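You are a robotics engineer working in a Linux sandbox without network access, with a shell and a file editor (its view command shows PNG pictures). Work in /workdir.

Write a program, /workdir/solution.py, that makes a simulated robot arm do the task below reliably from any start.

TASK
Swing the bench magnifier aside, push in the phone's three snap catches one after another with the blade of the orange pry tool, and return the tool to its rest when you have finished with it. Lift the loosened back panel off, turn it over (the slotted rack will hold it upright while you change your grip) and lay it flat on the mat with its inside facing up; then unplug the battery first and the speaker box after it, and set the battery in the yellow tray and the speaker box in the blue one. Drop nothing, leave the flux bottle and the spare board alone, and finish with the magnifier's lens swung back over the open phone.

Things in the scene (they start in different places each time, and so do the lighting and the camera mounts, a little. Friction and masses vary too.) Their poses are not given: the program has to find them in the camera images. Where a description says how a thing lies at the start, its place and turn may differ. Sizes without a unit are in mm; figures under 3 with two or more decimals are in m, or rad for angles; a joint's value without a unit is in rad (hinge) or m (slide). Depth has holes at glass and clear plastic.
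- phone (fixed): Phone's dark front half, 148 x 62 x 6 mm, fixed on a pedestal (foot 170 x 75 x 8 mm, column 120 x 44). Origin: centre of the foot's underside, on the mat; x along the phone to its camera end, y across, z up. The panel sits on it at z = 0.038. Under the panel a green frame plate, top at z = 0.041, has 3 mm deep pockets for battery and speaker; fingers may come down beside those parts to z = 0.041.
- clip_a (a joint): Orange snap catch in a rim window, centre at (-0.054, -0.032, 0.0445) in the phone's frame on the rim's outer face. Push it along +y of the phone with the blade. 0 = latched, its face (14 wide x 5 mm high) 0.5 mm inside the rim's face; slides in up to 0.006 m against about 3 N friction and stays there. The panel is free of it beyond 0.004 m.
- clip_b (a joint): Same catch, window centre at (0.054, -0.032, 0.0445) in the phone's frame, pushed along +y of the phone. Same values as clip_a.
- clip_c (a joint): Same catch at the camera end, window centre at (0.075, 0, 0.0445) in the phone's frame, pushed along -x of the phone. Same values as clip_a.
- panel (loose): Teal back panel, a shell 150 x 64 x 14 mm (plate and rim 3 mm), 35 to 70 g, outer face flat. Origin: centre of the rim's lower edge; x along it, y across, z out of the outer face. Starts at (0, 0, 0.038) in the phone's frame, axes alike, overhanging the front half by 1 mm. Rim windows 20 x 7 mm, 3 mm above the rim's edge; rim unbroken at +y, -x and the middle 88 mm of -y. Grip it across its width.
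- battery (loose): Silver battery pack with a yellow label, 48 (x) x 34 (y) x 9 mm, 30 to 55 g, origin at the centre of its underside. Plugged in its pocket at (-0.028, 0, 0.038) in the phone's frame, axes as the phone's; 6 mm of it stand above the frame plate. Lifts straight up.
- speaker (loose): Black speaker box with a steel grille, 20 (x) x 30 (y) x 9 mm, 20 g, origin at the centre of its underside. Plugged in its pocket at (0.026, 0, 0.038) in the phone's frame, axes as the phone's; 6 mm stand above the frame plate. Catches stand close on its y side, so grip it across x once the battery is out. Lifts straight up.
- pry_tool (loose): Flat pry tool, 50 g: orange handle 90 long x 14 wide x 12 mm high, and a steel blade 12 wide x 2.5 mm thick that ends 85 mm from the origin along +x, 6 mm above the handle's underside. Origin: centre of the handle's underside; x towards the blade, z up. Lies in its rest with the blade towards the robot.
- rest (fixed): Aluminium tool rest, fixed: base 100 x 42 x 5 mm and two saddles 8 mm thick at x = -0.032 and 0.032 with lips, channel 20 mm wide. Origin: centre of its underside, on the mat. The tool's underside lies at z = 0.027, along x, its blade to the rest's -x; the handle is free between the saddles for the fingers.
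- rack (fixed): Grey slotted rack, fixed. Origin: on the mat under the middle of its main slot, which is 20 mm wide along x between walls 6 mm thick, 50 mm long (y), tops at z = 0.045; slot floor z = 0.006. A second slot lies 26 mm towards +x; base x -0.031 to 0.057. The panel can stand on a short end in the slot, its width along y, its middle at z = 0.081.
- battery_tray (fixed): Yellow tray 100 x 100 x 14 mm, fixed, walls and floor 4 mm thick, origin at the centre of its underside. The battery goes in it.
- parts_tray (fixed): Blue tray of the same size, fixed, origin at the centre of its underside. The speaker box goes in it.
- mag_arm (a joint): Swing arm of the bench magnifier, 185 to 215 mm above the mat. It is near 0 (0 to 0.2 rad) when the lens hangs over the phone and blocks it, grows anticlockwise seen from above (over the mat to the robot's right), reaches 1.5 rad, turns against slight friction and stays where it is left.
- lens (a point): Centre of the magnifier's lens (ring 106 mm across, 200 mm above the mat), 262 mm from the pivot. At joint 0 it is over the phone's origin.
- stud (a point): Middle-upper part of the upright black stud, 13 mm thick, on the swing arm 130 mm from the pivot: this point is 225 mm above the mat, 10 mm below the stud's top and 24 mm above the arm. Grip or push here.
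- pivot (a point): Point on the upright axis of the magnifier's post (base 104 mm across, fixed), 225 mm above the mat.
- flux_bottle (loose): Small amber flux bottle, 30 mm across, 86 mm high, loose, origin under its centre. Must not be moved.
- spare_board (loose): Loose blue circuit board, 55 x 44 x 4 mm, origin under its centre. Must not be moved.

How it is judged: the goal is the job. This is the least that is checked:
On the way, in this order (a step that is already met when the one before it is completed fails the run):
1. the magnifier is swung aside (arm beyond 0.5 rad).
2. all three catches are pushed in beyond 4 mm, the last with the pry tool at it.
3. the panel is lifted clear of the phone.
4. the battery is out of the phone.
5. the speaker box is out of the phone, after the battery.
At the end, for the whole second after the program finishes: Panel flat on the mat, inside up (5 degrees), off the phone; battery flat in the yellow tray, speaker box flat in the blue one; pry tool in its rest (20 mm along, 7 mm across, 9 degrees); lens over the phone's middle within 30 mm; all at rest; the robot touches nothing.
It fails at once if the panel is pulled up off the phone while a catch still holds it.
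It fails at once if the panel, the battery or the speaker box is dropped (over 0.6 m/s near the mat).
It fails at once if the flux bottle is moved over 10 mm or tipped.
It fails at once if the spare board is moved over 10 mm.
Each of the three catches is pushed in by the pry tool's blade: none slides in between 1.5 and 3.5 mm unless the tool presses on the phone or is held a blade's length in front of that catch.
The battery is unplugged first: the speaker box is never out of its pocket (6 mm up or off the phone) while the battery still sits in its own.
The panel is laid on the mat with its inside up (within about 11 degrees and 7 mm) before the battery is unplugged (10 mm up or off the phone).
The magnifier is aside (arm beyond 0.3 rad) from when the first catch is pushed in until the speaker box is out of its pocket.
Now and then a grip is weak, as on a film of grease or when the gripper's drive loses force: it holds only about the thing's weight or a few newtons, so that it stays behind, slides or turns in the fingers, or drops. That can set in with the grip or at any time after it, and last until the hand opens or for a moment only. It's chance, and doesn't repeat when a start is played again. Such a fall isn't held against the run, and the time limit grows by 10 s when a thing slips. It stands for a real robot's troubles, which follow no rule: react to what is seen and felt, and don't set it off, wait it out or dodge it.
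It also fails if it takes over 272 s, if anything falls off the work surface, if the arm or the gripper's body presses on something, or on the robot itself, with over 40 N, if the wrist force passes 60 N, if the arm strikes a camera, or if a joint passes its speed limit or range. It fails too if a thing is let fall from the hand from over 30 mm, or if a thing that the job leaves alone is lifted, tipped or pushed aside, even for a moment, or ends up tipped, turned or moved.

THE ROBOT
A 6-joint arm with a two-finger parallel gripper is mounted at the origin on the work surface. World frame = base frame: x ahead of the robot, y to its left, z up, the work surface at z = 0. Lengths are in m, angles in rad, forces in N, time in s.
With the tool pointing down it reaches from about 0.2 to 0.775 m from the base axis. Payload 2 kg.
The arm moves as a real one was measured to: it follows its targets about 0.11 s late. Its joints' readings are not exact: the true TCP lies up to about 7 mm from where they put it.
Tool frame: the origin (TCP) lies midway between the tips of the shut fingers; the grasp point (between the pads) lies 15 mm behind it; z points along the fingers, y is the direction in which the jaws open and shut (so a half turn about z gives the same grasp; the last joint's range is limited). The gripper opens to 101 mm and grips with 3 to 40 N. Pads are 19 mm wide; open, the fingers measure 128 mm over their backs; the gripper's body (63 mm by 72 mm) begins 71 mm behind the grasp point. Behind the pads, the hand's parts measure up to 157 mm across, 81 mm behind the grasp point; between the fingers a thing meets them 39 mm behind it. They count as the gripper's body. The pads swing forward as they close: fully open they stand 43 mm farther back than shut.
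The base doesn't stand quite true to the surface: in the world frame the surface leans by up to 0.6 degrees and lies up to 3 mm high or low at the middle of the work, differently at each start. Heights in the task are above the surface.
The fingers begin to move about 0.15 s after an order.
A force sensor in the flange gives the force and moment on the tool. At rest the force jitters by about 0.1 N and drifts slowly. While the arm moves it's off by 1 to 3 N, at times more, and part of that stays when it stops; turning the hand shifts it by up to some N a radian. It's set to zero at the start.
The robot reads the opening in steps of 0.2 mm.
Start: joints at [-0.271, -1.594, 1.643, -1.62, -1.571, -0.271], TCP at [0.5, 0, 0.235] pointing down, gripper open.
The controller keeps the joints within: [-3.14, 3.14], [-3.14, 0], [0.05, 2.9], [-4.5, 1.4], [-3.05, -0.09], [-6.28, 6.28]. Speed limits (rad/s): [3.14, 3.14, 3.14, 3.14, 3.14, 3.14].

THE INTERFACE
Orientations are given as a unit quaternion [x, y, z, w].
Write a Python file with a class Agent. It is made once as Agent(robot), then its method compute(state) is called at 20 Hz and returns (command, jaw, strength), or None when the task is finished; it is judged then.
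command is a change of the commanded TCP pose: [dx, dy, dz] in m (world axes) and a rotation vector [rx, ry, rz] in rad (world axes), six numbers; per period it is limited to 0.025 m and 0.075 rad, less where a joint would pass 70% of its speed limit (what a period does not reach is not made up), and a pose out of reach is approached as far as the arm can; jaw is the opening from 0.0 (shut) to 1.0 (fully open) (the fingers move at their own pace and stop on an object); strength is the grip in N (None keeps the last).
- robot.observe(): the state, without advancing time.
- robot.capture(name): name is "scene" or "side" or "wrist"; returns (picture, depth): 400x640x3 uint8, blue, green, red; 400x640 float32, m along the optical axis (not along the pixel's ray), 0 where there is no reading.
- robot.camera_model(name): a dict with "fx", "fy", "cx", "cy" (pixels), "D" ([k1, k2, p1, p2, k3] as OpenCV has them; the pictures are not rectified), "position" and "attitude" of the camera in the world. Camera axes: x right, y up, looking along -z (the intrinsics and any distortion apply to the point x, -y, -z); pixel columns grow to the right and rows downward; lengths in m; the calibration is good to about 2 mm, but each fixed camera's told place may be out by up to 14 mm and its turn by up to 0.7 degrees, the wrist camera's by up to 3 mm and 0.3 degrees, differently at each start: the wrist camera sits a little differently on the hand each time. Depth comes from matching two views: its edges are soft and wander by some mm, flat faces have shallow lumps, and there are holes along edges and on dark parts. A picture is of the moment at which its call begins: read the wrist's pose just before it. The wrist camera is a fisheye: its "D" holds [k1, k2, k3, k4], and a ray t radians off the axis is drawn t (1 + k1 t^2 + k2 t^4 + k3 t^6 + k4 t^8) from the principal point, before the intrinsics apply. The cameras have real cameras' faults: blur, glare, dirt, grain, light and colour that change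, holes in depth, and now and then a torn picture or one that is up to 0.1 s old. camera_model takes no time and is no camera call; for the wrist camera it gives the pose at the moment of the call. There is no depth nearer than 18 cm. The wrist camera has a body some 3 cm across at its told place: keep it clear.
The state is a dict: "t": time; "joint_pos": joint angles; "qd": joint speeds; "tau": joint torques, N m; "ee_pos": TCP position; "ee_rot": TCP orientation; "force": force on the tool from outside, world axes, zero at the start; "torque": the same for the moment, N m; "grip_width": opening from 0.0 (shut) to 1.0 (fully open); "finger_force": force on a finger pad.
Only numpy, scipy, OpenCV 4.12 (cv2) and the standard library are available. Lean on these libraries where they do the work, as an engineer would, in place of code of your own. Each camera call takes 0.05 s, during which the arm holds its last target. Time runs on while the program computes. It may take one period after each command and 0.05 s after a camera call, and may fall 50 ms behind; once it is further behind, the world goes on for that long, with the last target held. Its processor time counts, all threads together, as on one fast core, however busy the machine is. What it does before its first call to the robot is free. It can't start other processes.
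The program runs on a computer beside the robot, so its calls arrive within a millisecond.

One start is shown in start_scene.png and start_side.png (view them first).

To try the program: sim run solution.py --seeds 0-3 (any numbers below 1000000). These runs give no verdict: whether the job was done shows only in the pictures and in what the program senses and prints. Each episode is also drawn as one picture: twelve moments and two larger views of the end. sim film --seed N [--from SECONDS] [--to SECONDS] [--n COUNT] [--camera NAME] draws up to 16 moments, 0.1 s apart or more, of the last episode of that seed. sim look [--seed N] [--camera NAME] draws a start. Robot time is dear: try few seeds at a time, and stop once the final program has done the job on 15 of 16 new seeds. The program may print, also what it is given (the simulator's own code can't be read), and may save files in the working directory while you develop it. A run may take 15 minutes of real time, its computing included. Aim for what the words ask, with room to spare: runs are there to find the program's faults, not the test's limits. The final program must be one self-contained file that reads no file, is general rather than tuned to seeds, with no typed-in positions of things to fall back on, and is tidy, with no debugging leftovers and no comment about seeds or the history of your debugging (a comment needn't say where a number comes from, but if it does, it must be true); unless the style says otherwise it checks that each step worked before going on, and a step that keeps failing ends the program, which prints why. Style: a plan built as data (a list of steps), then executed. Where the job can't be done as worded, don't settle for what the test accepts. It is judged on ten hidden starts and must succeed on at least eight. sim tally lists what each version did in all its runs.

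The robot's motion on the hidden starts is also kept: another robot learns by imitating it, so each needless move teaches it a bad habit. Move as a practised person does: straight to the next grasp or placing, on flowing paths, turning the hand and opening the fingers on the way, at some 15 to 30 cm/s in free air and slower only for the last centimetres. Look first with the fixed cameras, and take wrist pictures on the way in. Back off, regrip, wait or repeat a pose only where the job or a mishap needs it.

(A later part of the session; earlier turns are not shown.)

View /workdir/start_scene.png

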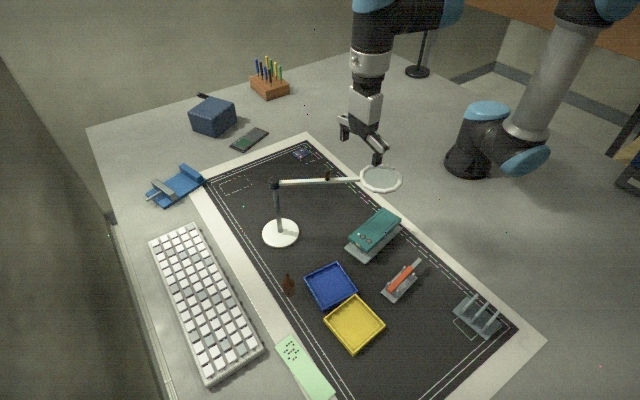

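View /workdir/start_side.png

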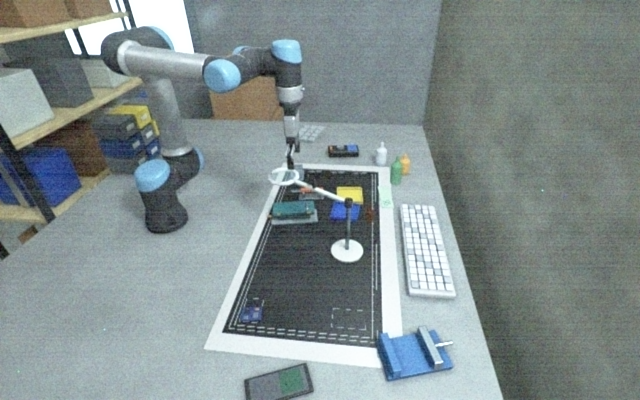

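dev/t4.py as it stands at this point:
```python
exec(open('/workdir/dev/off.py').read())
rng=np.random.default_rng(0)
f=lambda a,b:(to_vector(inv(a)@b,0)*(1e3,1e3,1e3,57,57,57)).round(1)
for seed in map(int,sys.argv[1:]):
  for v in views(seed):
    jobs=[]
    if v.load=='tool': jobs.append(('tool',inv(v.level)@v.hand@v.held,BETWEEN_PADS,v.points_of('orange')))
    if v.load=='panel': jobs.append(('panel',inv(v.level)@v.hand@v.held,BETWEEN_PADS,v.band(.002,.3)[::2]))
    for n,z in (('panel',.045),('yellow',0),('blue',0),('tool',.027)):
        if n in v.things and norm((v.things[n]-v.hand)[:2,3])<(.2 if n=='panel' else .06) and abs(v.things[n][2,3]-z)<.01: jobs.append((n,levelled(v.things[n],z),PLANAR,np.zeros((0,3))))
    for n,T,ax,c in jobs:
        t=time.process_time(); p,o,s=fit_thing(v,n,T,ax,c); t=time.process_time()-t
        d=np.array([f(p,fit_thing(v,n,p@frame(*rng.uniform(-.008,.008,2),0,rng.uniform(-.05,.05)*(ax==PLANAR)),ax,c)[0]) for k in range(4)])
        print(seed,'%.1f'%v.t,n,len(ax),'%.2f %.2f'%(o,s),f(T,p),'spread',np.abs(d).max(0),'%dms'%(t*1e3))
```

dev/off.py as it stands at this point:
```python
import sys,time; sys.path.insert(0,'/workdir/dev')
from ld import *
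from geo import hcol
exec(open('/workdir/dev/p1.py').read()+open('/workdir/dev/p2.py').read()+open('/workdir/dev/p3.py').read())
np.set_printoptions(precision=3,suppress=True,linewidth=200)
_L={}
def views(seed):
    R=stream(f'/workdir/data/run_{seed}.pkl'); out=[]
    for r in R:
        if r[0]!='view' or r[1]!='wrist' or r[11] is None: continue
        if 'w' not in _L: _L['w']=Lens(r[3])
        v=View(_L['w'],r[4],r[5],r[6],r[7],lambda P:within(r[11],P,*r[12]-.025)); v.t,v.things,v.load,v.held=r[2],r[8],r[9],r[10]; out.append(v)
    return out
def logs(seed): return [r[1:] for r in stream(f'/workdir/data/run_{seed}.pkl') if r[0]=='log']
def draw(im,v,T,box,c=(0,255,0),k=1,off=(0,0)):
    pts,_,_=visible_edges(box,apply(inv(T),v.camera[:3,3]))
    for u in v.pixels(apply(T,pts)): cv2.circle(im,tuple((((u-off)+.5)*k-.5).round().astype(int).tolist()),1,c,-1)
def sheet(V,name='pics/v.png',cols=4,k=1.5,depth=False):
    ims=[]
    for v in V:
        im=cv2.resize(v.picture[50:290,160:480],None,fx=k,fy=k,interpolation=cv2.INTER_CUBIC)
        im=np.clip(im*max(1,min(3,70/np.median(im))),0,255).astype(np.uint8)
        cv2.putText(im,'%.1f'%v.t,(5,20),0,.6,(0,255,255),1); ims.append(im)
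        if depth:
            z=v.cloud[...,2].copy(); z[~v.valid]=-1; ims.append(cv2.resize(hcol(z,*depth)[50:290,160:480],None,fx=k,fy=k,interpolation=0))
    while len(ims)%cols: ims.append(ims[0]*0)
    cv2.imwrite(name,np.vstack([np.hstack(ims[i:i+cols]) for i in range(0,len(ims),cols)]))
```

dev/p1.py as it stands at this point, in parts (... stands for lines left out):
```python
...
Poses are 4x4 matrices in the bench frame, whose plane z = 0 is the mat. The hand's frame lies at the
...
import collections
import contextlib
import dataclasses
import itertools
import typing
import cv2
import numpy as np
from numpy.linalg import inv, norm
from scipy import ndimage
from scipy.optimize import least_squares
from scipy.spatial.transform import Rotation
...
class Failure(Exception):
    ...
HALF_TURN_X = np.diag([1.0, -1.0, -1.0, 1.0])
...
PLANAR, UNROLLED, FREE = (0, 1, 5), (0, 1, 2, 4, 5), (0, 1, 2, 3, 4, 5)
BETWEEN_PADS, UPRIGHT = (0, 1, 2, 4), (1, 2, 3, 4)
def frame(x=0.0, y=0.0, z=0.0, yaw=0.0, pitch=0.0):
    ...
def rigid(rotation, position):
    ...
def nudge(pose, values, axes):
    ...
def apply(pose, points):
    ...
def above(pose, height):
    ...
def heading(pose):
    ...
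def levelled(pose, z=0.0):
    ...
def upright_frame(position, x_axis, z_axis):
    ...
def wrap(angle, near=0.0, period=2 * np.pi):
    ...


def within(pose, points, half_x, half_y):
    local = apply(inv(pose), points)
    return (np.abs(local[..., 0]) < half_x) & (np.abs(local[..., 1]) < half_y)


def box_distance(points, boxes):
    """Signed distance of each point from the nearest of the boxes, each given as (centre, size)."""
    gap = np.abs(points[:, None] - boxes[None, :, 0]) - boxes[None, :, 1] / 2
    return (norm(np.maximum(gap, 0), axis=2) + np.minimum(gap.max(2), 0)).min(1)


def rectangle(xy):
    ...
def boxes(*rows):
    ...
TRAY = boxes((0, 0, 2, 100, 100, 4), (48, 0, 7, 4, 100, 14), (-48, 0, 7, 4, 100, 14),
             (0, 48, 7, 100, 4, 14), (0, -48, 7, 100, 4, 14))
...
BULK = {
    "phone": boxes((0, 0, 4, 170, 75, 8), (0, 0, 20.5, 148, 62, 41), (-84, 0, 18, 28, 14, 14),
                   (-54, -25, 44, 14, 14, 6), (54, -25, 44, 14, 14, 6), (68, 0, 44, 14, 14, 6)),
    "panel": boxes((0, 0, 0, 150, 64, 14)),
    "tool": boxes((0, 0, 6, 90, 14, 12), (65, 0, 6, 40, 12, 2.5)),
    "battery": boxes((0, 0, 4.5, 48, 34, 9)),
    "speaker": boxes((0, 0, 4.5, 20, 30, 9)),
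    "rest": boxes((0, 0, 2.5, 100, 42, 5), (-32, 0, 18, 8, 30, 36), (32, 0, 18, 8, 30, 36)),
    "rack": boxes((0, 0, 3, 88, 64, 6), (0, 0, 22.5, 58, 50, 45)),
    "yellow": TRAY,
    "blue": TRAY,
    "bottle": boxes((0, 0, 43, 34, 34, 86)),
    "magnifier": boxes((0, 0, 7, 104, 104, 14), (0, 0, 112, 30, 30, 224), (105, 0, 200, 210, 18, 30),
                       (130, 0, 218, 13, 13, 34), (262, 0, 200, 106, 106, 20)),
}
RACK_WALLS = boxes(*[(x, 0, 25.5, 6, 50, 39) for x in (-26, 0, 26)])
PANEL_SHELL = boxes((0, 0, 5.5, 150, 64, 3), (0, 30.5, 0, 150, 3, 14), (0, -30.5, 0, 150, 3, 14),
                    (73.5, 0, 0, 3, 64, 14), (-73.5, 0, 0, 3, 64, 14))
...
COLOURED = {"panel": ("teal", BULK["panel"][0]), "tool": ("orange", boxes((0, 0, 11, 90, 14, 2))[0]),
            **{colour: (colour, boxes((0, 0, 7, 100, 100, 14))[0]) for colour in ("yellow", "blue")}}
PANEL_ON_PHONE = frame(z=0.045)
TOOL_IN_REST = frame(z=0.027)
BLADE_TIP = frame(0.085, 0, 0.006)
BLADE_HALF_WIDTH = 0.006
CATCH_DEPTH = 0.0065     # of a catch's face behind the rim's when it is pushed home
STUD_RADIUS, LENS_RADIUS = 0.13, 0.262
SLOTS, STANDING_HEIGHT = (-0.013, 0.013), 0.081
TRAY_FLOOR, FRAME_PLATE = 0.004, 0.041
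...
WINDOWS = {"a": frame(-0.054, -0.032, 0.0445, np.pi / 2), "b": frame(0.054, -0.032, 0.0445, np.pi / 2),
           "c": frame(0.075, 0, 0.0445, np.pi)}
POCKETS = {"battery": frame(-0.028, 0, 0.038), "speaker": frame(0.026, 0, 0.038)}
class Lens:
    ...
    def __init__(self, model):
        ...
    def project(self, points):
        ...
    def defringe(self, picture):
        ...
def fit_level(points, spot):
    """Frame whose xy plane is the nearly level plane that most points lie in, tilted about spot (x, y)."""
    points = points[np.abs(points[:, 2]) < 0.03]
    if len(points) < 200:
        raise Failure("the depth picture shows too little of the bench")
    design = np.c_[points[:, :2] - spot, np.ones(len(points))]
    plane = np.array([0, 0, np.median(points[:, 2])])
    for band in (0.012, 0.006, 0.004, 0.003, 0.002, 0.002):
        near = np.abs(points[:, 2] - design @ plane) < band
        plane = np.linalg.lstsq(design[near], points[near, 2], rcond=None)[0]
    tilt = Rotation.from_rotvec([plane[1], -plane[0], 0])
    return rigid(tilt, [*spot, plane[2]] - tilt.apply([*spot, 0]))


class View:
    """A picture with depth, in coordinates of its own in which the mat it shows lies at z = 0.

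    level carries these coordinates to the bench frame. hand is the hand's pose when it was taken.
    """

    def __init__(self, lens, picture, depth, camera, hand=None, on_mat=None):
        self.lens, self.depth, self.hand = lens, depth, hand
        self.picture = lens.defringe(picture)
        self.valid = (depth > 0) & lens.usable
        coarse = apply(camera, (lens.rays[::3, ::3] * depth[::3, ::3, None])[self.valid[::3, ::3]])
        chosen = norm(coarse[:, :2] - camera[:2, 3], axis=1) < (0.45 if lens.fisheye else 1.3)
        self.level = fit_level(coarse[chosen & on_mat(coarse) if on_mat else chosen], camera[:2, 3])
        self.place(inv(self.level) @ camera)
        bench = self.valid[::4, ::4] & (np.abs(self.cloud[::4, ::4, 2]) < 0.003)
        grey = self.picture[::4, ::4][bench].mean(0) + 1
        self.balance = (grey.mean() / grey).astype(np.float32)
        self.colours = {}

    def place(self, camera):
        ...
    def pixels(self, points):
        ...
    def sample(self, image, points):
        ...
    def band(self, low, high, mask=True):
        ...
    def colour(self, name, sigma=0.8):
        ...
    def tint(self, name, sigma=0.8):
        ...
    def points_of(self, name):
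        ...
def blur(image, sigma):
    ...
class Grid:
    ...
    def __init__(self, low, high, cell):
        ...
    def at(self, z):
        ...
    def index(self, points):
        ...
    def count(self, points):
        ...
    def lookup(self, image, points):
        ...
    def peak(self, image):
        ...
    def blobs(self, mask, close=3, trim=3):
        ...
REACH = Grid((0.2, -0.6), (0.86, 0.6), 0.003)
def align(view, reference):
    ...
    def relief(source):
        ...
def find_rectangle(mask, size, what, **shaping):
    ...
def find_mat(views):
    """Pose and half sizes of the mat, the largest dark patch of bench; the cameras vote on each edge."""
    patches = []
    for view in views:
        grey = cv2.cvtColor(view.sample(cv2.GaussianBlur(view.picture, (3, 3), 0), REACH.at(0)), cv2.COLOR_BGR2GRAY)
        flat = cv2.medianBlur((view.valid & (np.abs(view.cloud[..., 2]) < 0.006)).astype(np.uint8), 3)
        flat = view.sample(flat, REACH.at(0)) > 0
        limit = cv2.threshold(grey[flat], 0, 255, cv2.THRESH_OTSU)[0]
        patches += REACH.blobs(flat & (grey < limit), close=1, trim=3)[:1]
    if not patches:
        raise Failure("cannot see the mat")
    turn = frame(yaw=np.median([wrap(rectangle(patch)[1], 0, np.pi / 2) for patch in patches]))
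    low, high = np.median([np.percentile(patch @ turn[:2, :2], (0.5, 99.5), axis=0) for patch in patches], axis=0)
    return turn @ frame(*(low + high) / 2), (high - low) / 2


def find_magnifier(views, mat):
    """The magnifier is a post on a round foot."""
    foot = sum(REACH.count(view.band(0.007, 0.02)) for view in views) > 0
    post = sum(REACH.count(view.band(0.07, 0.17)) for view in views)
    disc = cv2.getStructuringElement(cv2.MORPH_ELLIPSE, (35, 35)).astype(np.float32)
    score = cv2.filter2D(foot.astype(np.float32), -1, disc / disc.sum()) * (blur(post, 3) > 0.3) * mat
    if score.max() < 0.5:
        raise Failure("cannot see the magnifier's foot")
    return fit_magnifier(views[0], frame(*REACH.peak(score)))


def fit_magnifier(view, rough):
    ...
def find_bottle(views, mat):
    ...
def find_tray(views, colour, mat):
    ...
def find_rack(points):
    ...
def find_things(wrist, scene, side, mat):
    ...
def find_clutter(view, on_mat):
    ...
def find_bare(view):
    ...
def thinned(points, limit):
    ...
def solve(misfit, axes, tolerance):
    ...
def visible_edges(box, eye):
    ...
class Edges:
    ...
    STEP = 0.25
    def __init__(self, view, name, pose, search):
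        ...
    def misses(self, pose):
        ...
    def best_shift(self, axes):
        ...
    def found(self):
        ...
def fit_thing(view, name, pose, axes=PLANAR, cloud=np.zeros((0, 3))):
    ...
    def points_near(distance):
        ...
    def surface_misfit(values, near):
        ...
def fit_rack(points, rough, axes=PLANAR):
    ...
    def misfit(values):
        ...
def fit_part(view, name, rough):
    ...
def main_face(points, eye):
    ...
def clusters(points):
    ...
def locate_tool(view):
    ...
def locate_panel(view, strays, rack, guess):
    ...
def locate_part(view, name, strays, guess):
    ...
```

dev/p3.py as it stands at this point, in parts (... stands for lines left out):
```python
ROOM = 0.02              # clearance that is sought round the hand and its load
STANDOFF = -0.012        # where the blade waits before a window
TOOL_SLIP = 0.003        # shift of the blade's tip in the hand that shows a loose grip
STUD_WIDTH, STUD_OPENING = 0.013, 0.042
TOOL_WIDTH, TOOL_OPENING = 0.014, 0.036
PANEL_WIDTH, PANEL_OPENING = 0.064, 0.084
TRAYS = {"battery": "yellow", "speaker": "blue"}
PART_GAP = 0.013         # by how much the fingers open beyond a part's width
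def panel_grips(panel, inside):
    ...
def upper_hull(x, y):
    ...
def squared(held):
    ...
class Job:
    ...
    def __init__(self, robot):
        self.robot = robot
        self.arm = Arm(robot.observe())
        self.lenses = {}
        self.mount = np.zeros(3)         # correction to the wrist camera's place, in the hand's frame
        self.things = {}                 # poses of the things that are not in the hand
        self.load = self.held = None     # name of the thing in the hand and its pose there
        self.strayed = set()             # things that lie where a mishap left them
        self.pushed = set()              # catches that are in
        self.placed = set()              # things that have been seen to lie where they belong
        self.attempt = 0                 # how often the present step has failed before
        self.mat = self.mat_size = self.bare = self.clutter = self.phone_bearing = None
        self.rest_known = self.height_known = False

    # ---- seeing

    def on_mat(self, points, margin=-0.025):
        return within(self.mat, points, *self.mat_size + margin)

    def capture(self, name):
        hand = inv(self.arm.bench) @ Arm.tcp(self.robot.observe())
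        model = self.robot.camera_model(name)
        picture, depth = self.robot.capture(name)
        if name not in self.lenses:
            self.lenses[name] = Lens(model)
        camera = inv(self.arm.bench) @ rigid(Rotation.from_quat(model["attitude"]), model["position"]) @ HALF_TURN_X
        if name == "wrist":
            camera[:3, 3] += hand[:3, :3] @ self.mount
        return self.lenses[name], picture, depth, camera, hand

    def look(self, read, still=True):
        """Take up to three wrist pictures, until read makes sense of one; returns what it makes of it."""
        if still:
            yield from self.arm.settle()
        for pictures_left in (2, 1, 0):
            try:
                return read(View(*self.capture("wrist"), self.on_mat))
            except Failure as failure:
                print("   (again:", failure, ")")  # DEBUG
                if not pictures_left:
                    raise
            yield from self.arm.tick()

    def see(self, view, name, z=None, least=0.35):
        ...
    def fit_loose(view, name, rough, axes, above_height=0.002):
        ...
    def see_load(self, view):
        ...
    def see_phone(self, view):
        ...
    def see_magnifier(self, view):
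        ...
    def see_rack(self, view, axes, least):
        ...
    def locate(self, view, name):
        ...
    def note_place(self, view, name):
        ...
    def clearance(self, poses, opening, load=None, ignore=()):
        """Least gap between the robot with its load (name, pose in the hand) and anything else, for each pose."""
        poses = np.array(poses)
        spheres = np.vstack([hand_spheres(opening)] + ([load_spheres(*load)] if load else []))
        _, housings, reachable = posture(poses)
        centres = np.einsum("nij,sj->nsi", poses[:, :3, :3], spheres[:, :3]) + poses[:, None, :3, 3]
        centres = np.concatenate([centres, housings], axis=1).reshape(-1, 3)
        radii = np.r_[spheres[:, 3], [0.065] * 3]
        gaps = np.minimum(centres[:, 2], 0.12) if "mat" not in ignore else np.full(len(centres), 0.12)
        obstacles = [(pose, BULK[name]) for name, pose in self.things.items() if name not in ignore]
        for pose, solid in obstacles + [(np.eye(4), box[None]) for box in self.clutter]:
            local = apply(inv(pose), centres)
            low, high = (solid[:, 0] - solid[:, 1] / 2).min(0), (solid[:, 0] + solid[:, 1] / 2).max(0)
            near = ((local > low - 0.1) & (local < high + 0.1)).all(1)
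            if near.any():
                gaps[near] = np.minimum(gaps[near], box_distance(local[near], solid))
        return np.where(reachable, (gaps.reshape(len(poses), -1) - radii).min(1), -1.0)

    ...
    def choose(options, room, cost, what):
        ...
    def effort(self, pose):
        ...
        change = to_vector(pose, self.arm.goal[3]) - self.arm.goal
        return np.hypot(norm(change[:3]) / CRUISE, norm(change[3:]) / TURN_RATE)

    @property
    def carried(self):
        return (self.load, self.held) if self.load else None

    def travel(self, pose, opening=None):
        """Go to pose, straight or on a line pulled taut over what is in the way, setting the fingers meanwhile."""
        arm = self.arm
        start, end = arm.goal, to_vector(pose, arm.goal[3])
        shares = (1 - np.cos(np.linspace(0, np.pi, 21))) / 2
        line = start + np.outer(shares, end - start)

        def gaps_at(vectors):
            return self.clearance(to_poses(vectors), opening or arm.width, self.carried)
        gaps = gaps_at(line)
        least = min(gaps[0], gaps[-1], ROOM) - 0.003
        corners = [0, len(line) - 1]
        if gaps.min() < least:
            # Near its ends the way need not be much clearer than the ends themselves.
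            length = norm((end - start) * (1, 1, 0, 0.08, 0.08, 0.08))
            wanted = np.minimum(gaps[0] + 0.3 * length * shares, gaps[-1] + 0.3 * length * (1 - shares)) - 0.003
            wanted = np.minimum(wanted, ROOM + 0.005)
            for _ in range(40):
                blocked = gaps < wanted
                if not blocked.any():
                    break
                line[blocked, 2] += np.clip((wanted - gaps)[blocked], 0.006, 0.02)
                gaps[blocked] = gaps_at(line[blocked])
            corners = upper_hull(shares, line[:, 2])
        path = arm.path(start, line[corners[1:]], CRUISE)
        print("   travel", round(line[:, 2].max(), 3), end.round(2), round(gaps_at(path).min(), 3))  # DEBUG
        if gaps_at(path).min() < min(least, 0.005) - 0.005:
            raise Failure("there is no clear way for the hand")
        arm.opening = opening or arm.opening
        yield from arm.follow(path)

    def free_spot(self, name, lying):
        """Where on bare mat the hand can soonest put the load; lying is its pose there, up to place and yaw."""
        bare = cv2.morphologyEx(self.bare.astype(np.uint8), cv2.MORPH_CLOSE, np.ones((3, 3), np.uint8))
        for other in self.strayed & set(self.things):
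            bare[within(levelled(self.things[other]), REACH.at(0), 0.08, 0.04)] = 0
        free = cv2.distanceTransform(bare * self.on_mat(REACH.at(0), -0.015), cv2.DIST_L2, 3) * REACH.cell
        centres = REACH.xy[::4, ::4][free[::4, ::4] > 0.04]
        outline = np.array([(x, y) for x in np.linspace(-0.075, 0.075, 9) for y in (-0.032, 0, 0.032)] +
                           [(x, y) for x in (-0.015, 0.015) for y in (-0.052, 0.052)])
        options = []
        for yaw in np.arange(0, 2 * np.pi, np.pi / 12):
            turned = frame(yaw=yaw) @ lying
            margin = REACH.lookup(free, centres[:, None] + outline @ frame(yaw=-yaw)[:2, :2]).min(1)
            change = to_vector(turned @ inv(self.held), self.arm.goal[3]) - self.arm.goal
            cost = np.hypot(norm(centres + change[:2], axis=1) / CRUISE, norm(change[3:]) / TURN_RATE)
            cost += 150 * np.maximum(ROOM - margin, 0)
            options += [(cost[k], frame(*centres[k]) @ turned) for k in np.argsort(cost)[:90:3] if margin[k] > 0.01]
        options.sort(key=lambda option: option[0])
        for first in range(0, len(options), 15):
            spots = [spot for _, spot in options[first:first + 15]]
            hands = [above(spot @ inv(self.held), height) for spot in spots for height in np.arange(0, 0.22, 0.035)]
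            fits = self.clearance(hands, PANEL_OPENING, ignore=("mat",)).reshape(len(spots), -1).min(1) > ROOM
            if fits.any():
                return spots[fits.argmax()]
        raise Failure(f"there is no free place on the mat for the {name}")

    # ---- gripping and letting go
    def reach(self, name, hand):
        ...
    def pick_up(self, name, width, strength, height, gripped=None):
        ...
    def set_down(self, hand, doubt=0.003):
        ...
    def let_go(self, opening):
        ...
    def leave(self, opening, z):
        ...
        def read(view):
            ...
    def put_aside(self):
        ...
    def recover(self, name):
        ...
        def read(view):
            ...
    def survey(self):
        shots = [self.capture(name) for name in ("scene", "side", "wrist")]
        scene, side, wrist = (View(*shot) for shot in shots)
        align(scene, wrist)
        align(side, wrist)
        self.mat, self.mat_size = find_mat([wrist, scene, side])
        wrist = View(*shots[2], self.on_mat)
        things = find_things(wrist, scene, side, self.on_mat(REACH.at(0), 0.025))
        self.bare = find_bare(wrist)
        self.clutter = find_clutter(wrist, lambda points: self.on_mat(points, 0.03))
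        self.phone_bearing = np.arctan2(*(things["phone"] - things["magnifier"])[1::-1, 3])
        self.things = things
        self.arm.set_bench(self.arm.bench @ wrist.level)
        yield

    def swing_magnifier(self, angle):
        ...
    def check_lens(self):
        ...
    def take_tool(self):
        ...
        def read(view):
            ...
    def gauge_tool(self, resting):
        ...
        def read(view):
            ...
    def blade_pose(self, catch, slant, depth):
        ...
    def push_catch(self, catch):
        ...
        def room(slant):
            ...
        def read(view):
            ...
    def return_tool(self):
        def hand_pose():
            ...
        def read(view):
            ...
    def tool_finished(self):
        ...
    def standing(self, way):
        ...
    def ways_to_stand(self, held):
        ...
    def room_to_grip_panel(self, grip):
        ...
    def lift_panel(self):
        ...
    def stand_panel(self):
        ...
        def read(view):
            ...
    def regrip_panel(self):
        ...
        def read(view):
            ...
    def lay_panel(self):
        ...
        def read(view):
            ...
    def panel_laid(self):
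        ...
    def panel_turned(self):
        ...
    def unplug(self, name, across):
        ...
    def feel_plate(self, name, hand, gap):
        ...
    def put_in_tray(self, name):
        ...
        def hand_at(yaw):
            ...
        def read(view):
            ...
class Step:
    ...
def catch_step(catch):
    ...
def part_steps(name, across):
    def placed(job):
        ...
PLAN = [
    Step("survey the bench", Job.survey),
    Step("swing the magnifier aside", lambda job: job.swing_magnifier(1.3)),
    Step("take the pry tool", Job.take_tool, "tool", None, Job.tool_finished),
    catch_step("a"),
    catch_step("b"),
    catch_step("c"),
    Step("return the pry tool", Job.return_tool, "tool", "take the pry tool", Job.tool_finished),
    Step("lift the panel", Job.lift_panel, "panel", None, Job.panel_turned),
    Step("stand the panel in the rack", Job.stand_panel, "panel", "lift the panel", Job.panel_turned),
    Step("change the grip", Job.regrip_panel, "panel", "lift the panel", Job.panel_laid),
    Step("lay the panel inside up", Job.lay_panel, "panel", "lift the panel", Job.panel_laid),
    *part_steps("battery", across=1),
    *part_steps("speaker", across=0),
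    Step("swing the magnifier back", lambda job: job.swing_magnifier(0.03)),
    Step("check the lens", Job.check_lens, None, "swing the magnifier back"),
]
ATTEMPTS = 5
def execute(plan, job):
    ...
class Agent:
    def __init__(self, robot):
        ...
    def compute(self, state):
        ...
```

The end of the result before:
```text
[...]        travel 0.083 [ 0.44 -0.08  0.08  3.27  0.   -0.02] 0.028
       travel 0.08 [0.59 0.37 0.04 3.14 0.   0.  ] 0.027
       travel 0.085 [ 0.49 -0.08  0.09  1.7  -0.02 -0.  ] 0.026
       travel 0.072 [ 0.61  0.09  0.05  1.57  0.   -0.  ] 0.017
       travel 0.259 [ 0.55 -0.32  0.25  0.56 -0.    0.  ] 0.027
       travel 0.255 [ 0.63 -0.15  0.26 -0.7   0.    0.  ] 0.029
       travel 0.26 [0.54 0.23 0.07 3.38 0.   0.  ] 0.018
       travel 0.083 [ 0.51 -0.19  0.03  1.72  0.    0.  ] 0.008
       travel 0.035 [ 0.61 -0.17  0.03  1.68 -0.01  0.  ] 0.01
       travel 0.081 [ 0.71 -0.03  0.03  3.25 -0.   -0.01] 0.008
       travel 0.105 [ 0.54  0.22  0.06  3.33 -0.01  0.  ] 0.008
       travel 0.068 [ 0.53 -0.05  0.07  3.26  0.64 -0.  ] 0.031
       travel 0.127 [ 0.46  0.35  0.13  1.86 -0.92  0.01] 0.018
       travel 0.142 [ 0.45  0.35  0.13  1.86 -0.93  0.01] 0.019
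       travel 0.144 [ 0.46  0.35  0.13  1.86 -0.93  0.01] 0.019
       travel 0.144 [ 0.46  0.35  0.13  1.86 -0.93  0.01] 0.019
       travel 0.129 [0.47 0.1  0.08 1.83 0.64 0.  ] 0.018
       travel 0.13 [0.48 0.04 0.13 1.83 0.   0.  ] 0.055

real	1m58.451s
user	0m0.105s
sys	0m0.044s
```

```bash
cd /workdir; export OMP_NUM_THREADS=1 OPENBLAS_NUM_THREADS=1; python3 - <<'E'
exec(open('dev/off.py').read())
ims=[]
for seed in (9,4,10,8):
    v=[v for v in views(seed) if v.load=='panel'][0]
    print(to_vector(v.level,0),v.camera[:3,3], [ (round(w.t),(w.level@inv(v.level))[2,3].round(4)) for w in views(seed)[:3]])
    k=4; off=(240,170); im=cv2.resize(v.picture[170:290,240:400],None,fx=k,fy=k,interpolation=cv2.INTER_CUBIC)
    z=v.cloud[...,2].copy(); z[~v.valid]=-1; d=cv2.resize(hcol(z,0,.06)[170:290,240:400],None,fx=k,fy=k,interpolation=0)
    for b in RACK_WALLS: draw(im,v,levelled(v.things['rack']),b,k=k,off=off)
    ims.append(np.hstack([im,d,cv2.resize(hcol(z,-.005,.005),(640,480))]))
cv2.imwrite('pics/v.png',np.vstack(ims))
E
```

View /workdir/pics/v.png

```text
[ 0.    -0.     0.023  0.     0.039  0.009] [0.462 0.272 0.297] [(2, np.float64(-0.0218)), (8, np.float64(-0.0184)), (9, np.float64(-0.0187))]
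[ 0.     0.     0.011 -0.     0.015 -0.003] [0.46  0.145 0.308] [(2, np.float64(-0.0111)), (8, np.float64(-0.011)), (9, np.float64(-0.0113))]
[ 0.     0.     0.005 -0.     0.011 -0.003] [0.532 0.269 0.303] [(2, np.float64(-0.0053)), (8, np.float64(-0.0044)), (9, np.float64(-0.004))]
[ 0.    -0.    -0.005  0.    -0.011 -0.005] [0.503 0.149 0.294] [(2, np.float64(0.0054)), (8, np.float64(0.0038)), (9, np.float64(0.0039))]
```

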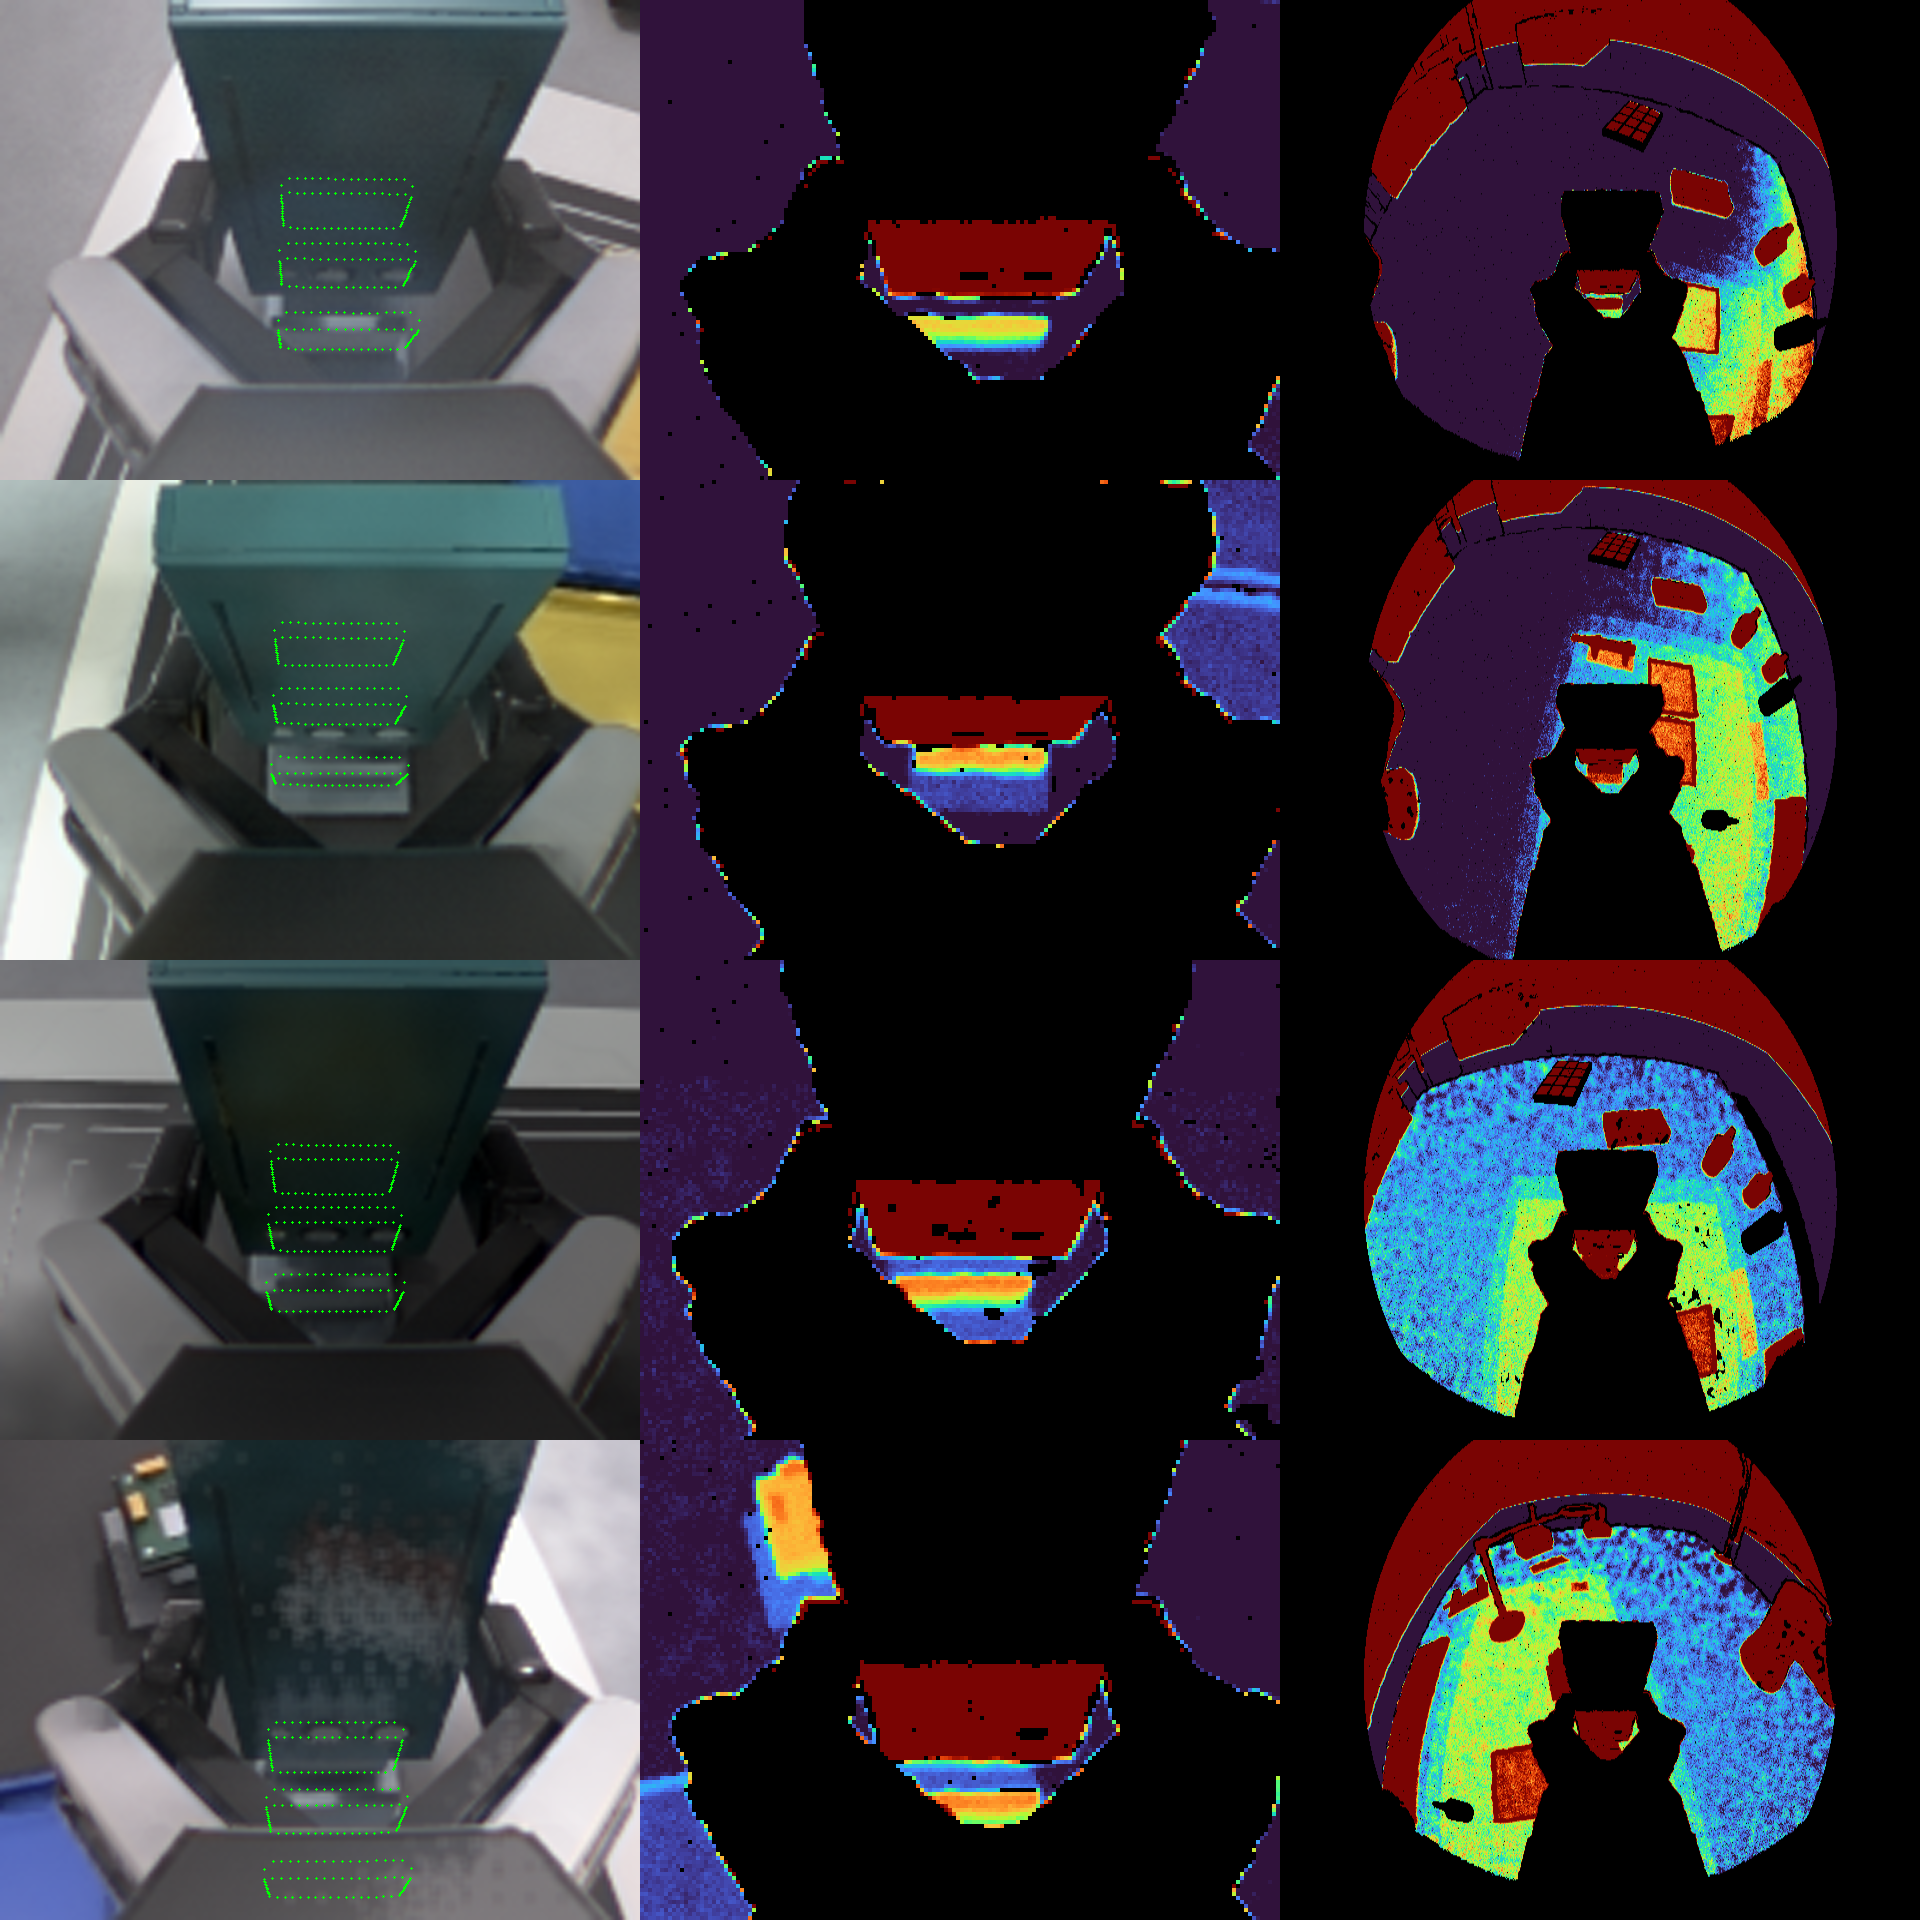

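```bash
cd /workdir; export OMP_NUM_THREADS=1 OPENBLAS_NUM_THREADS=1; python3 - <<'E'
s=open('dev/p1.py').read()
s=s.replace('''    level carries these coordinates to the bench frame. hand is the hand's pose when it was taken.
''','''    level carries these coordinates to the bench frame. hand is the hand's pose when it was taken, and
    ground picks from measured points those that tell where the mat's plane lies.
''').replace("hand=None, on_mat=None):","hand, ground=lambda points: points):")
s=s.replace('''        chosen = norm(coarse[:, :2] - camera[:2, 3], axis=1) < (0.45 if lens.fisheye else 1.3)
        self.level = fit_level(coarse[chosen & on_mat(coarse) if on_mat else chosen], camera[:2, 3])
''','''        near = norm(coarse[:, :2] - camera[:2, 3], axis=1) < (0.42 if lens.fisheye else 1.3)
        self.level = fit_level(ground(coarse[near & (np.abs(coarse[:, 2]) < 0.03)]), camera[:2, 3])
''').replace('''    points = points[np.abs(points[:, 2]) < 0.03]
    if len(points) < 200''','''    if len(points) < 200''')
a=s.index("    turn = frame(yaw=np.median([wrap(rectangle"); b=s.index("def find_magnifier")
s=s[:a]+'''    turn = frame(yaw=np.median([wrap(rectangle(patch)[1], 0, np.pi / 2) for patch in patches]))
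    bounds = []
    for patch, axis in itertools.product(patches, (0, 1)):
        along, strips = (patch @ turn[:2, axis]), np.round((patch @ turn[:2, 1 - axis] + 1) / 0.01).astype(int)
        bounds.append([np.percentile(extreme(along, strips, np.unique(strips)), share)
                       for extreme, share in ((ndimage.minimum, 30), (ndimage.maximum, 70))])
    low, high = np.median(np.reshape(bounds, (-1, 2, 2)), axis=0).T
    return turn @ frame(*(low + high) / 2), (high - low) / 2


'''+s[b:]
s=s.replace('''def box_distance(''','''def bounds_of(solid):
    """Lowest and highest corner of the box round some boxes, each given as (centre, size)."""
    return (solid[:, 0] - solid[:, 1] / 2).min(0), (solid[:, 0] + solid[:, 1] / 2).max(0)


def box_distance(''')
open('dev/p1.py','w').write(s)

s=open('dev/p3.py').read()
s=s.replace("low, high = (solid[:, 0] - solid[:, 1] / 2).min(0), (solid[:, 0] + solid[:, 1] / 2).max(0)","low, high = bounds_of(solid)")
s=s.replace('''    def capture(self, name):''','''    def ground(self, points):
        """The points on bare mat, and those on the table round it raised by the mat's thickness."""
        table = ~self.on_mat(points, 0.055)
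        keep = self.on_mat(points) | table if self.mat_thickness is not None else self.on_mat(points)
        for name, pose in self.things.items():
            keep &= ~within(levelled(pose), points, *BULK[name][0, 1, :2] / 2 + 0.012)
        return (points + np.outer(table, (0, 0, self.mat_thickness or 0)))[keep]

    def capture(self, name):''')
s=s.replace('"wrist"), self.on_mat))','"wrist"), self.ground))').replace("View(*shots[2], self.on_mat)","View(*shots[2], self.ground)")
s=s.replace("self.mat = self.mat_size = self.bare","self.mat = self.mat_size = self.mat_thickness = None\n        self.bare")
s=s.replace('''        self.bare = find_bare(wrist)
''','''        self.bare = find_bare(wrist)
        around = wrist.band(-0.008, 0.004)
        self.mat_thickness = -np.median(around[self.on_mat(around, 0.15) & ~self.on_mat(around, 0.055), 2])
        print("   mat", self.mat_thickness)  # DEBUG
''')
s=s.replace('''    def travel(self, pose, opening=None):
        """Go to pose, straight or on a line pulled taut over what is in the way, setting the fingers meanwhile."""
        arm = self.arm
''','''    def route(self, pose, opening):
        """Set points to pose, straight or on a line pulled taut over what is in the way; None if that is blocked."""
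        arm = self.arm
''').replace("to_poses(vectors), opening or arm.width, self.carried)","to_poses(vectors), opening, self.carried)")
a=s.index('''        print("   travel", round(line'''); b=s.index("    def free_spot")
s=s[:a]+'''        return path if gaps_at(path).min() > min(least, 0.005) - 0.005 else None

    def travel(self, pose, opening=None):
        """Go to pose through free air, setting the fingers on the way."""
        path = self.route(pose, opening or self.arm.width)
        if path is None:
            raise Failure("there is no clear way for the hand")
        print("   travel", round(path[:, 2].max(), 3), path[-1].round(2))  # DEBUG
        self.arm.opening = opening or self.arm.opening
        yield from self.arm.follow(path)

'''+s[b:]
a=s.index('''        for first in range(0, len(options), 15):'''); b=s.index('''        raise Failure(f"there is no free place''')
s=s[:a]+'''        for first in range(0, len(options), 15):
            spots = [spot for _, spot in options[first:first + 15]]
            hands = [above(spot @ inv(self.held), height) for spot in spots for height in (0, 0.04, 0.09, 0.14)]
            rooms = self.clearance(hands, PANEL_OPENING, ignore=("mat",)).reshape(len(spots), -1).min(1)
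            for spot in itertools.islice(itertools.compress(spots, rooms > ROOM), 3):
                path = self.route(above(spot @ inv(self.held), 0.035), self.arm.width)
                if path is not None and path[:, 2].max() < 0.2:
                    return spot
'''+s[b:]
open('dev/p3.py','w').write(s)
s=open('dev/off.py').read()
s=s.replace("v=View(_L['w'],r[4],r[5],r[6],r[7],lambda P:within(r[11],P,*r[12]-.025));","j=Job.__new__(Job); j.mat,j.mat_size,j.things,j.mat_thickness=r[11],r[12],r[8],.002; v=View(_L['w'],r[4],r[5],r[6],r[7],j.ground); v.job=j;")
open('dev/off.py','w').write(s)
E
cat > dev/t5.py <<'E'
exec(open('/workdir/dev/off.py').read())
import pickle
class Fake:
    def __init__(s,D): s.D=D
    def observe(s): return s.D['state']
    def camera_model(s,n): return s.D[n][0][0]
    def capture(s,n): return s.D[n][0][1:]
def job(seed,L={}):
    j=Job(Fake(pickle.load(open(f'/workdir/data/start_{seed}.pkl','rb')))); j.lenses=L
    import io,contextlib
    with contextlib.redirect_stdout(io.StringIO()): next(j.survey())
    return j
if __name__=='__main__':
  for s in range(24):
    j=job(s); print(s,(j.mat[:2,3]-j.mat_size),(j.mat[:2,3]+j.mat_size),'%.3f %.2f'%(heading(j.mat),j.mat_thickness*1e3),len(j.clutter))
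  print(j.clutter.reshape(-1,6))
  for seed in (1,3,5,6,7,8,9,10,4):
    V=views(seed); v=[v for v in V if v.load=='panel'][0]
    rk,q,n=fit_rack(v.band(.025,.05),levelled(v.things['rack']),(0,))
    o='%d hover level %s rack %.2f %d %.1f'%(seed,to_vector(v.level,0)[4:]*57,q,n,(inv(v.things['rack'])@v.level@rk)[0,3]*1e3)
    for w in V:
        if w.t>v.t and 'panel' in w.things and abs(w.things['panel'][2,0])>.95:
            p,a,b=fit_thing(w,'panel',inv(w.level)@w.things['panel'],UPRIGHT,w.band(.05,.3)[::2])
            P=w.band(.015,.048); P=P[box_distance(apply(inv(p),P),BULK['panel'])>.002]
            r0=frame(*(p-w.things['panel'])[:2,3])@levelled(w.things['rack']); P=P[within(r0,P,.04,.02)]
            c=apply(inv(r0),w.camera[:3,3]); x=apply(inv(r0),P); face=x[(x[:,2]<.04)&(x[:,2]>.02)&(x[:,0]*np.sign(c[0])>.02),0]
            off=np.median(face)-np.sign(c[0])*.029
            o+=' | bottom of panel in slot %.1f mm, tilt %.1f'%(wrap(apply(inv(r0),apply(p,[.04*-np.sign(p[2,0]),0,0]))[0]-off-.013,0,.026)*1e3,np.degrees(np.arcsin(p[2,2]))); break
    print(o)
E
python3 dev/t5.py
```

```text
Traceback (most recent call last):
  File "/workdir/dev/t5.py", line 15, in <module>
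    j=job(s); print(s,(j.mat[:2,3]-j.mat_size),(j.mat[:2,3]+j.mat_size),'%.3f %.2f'%(heading(j.mat),j.mat_thickness*1e3),len(j.clutter))
  File "/workdir/dev/t5.py", line 11, in job
    with contextlib.redirect_stdout(io.StringIO()): next(j.survey())
                                                    ~~~~^^^^^^^^^^^^
  File "<string>", line 1291, in survey
  File "<string>", line 409, in find_things
  File "<string>", line 318, in find_rectangle
Failure: cannot see the phone
```

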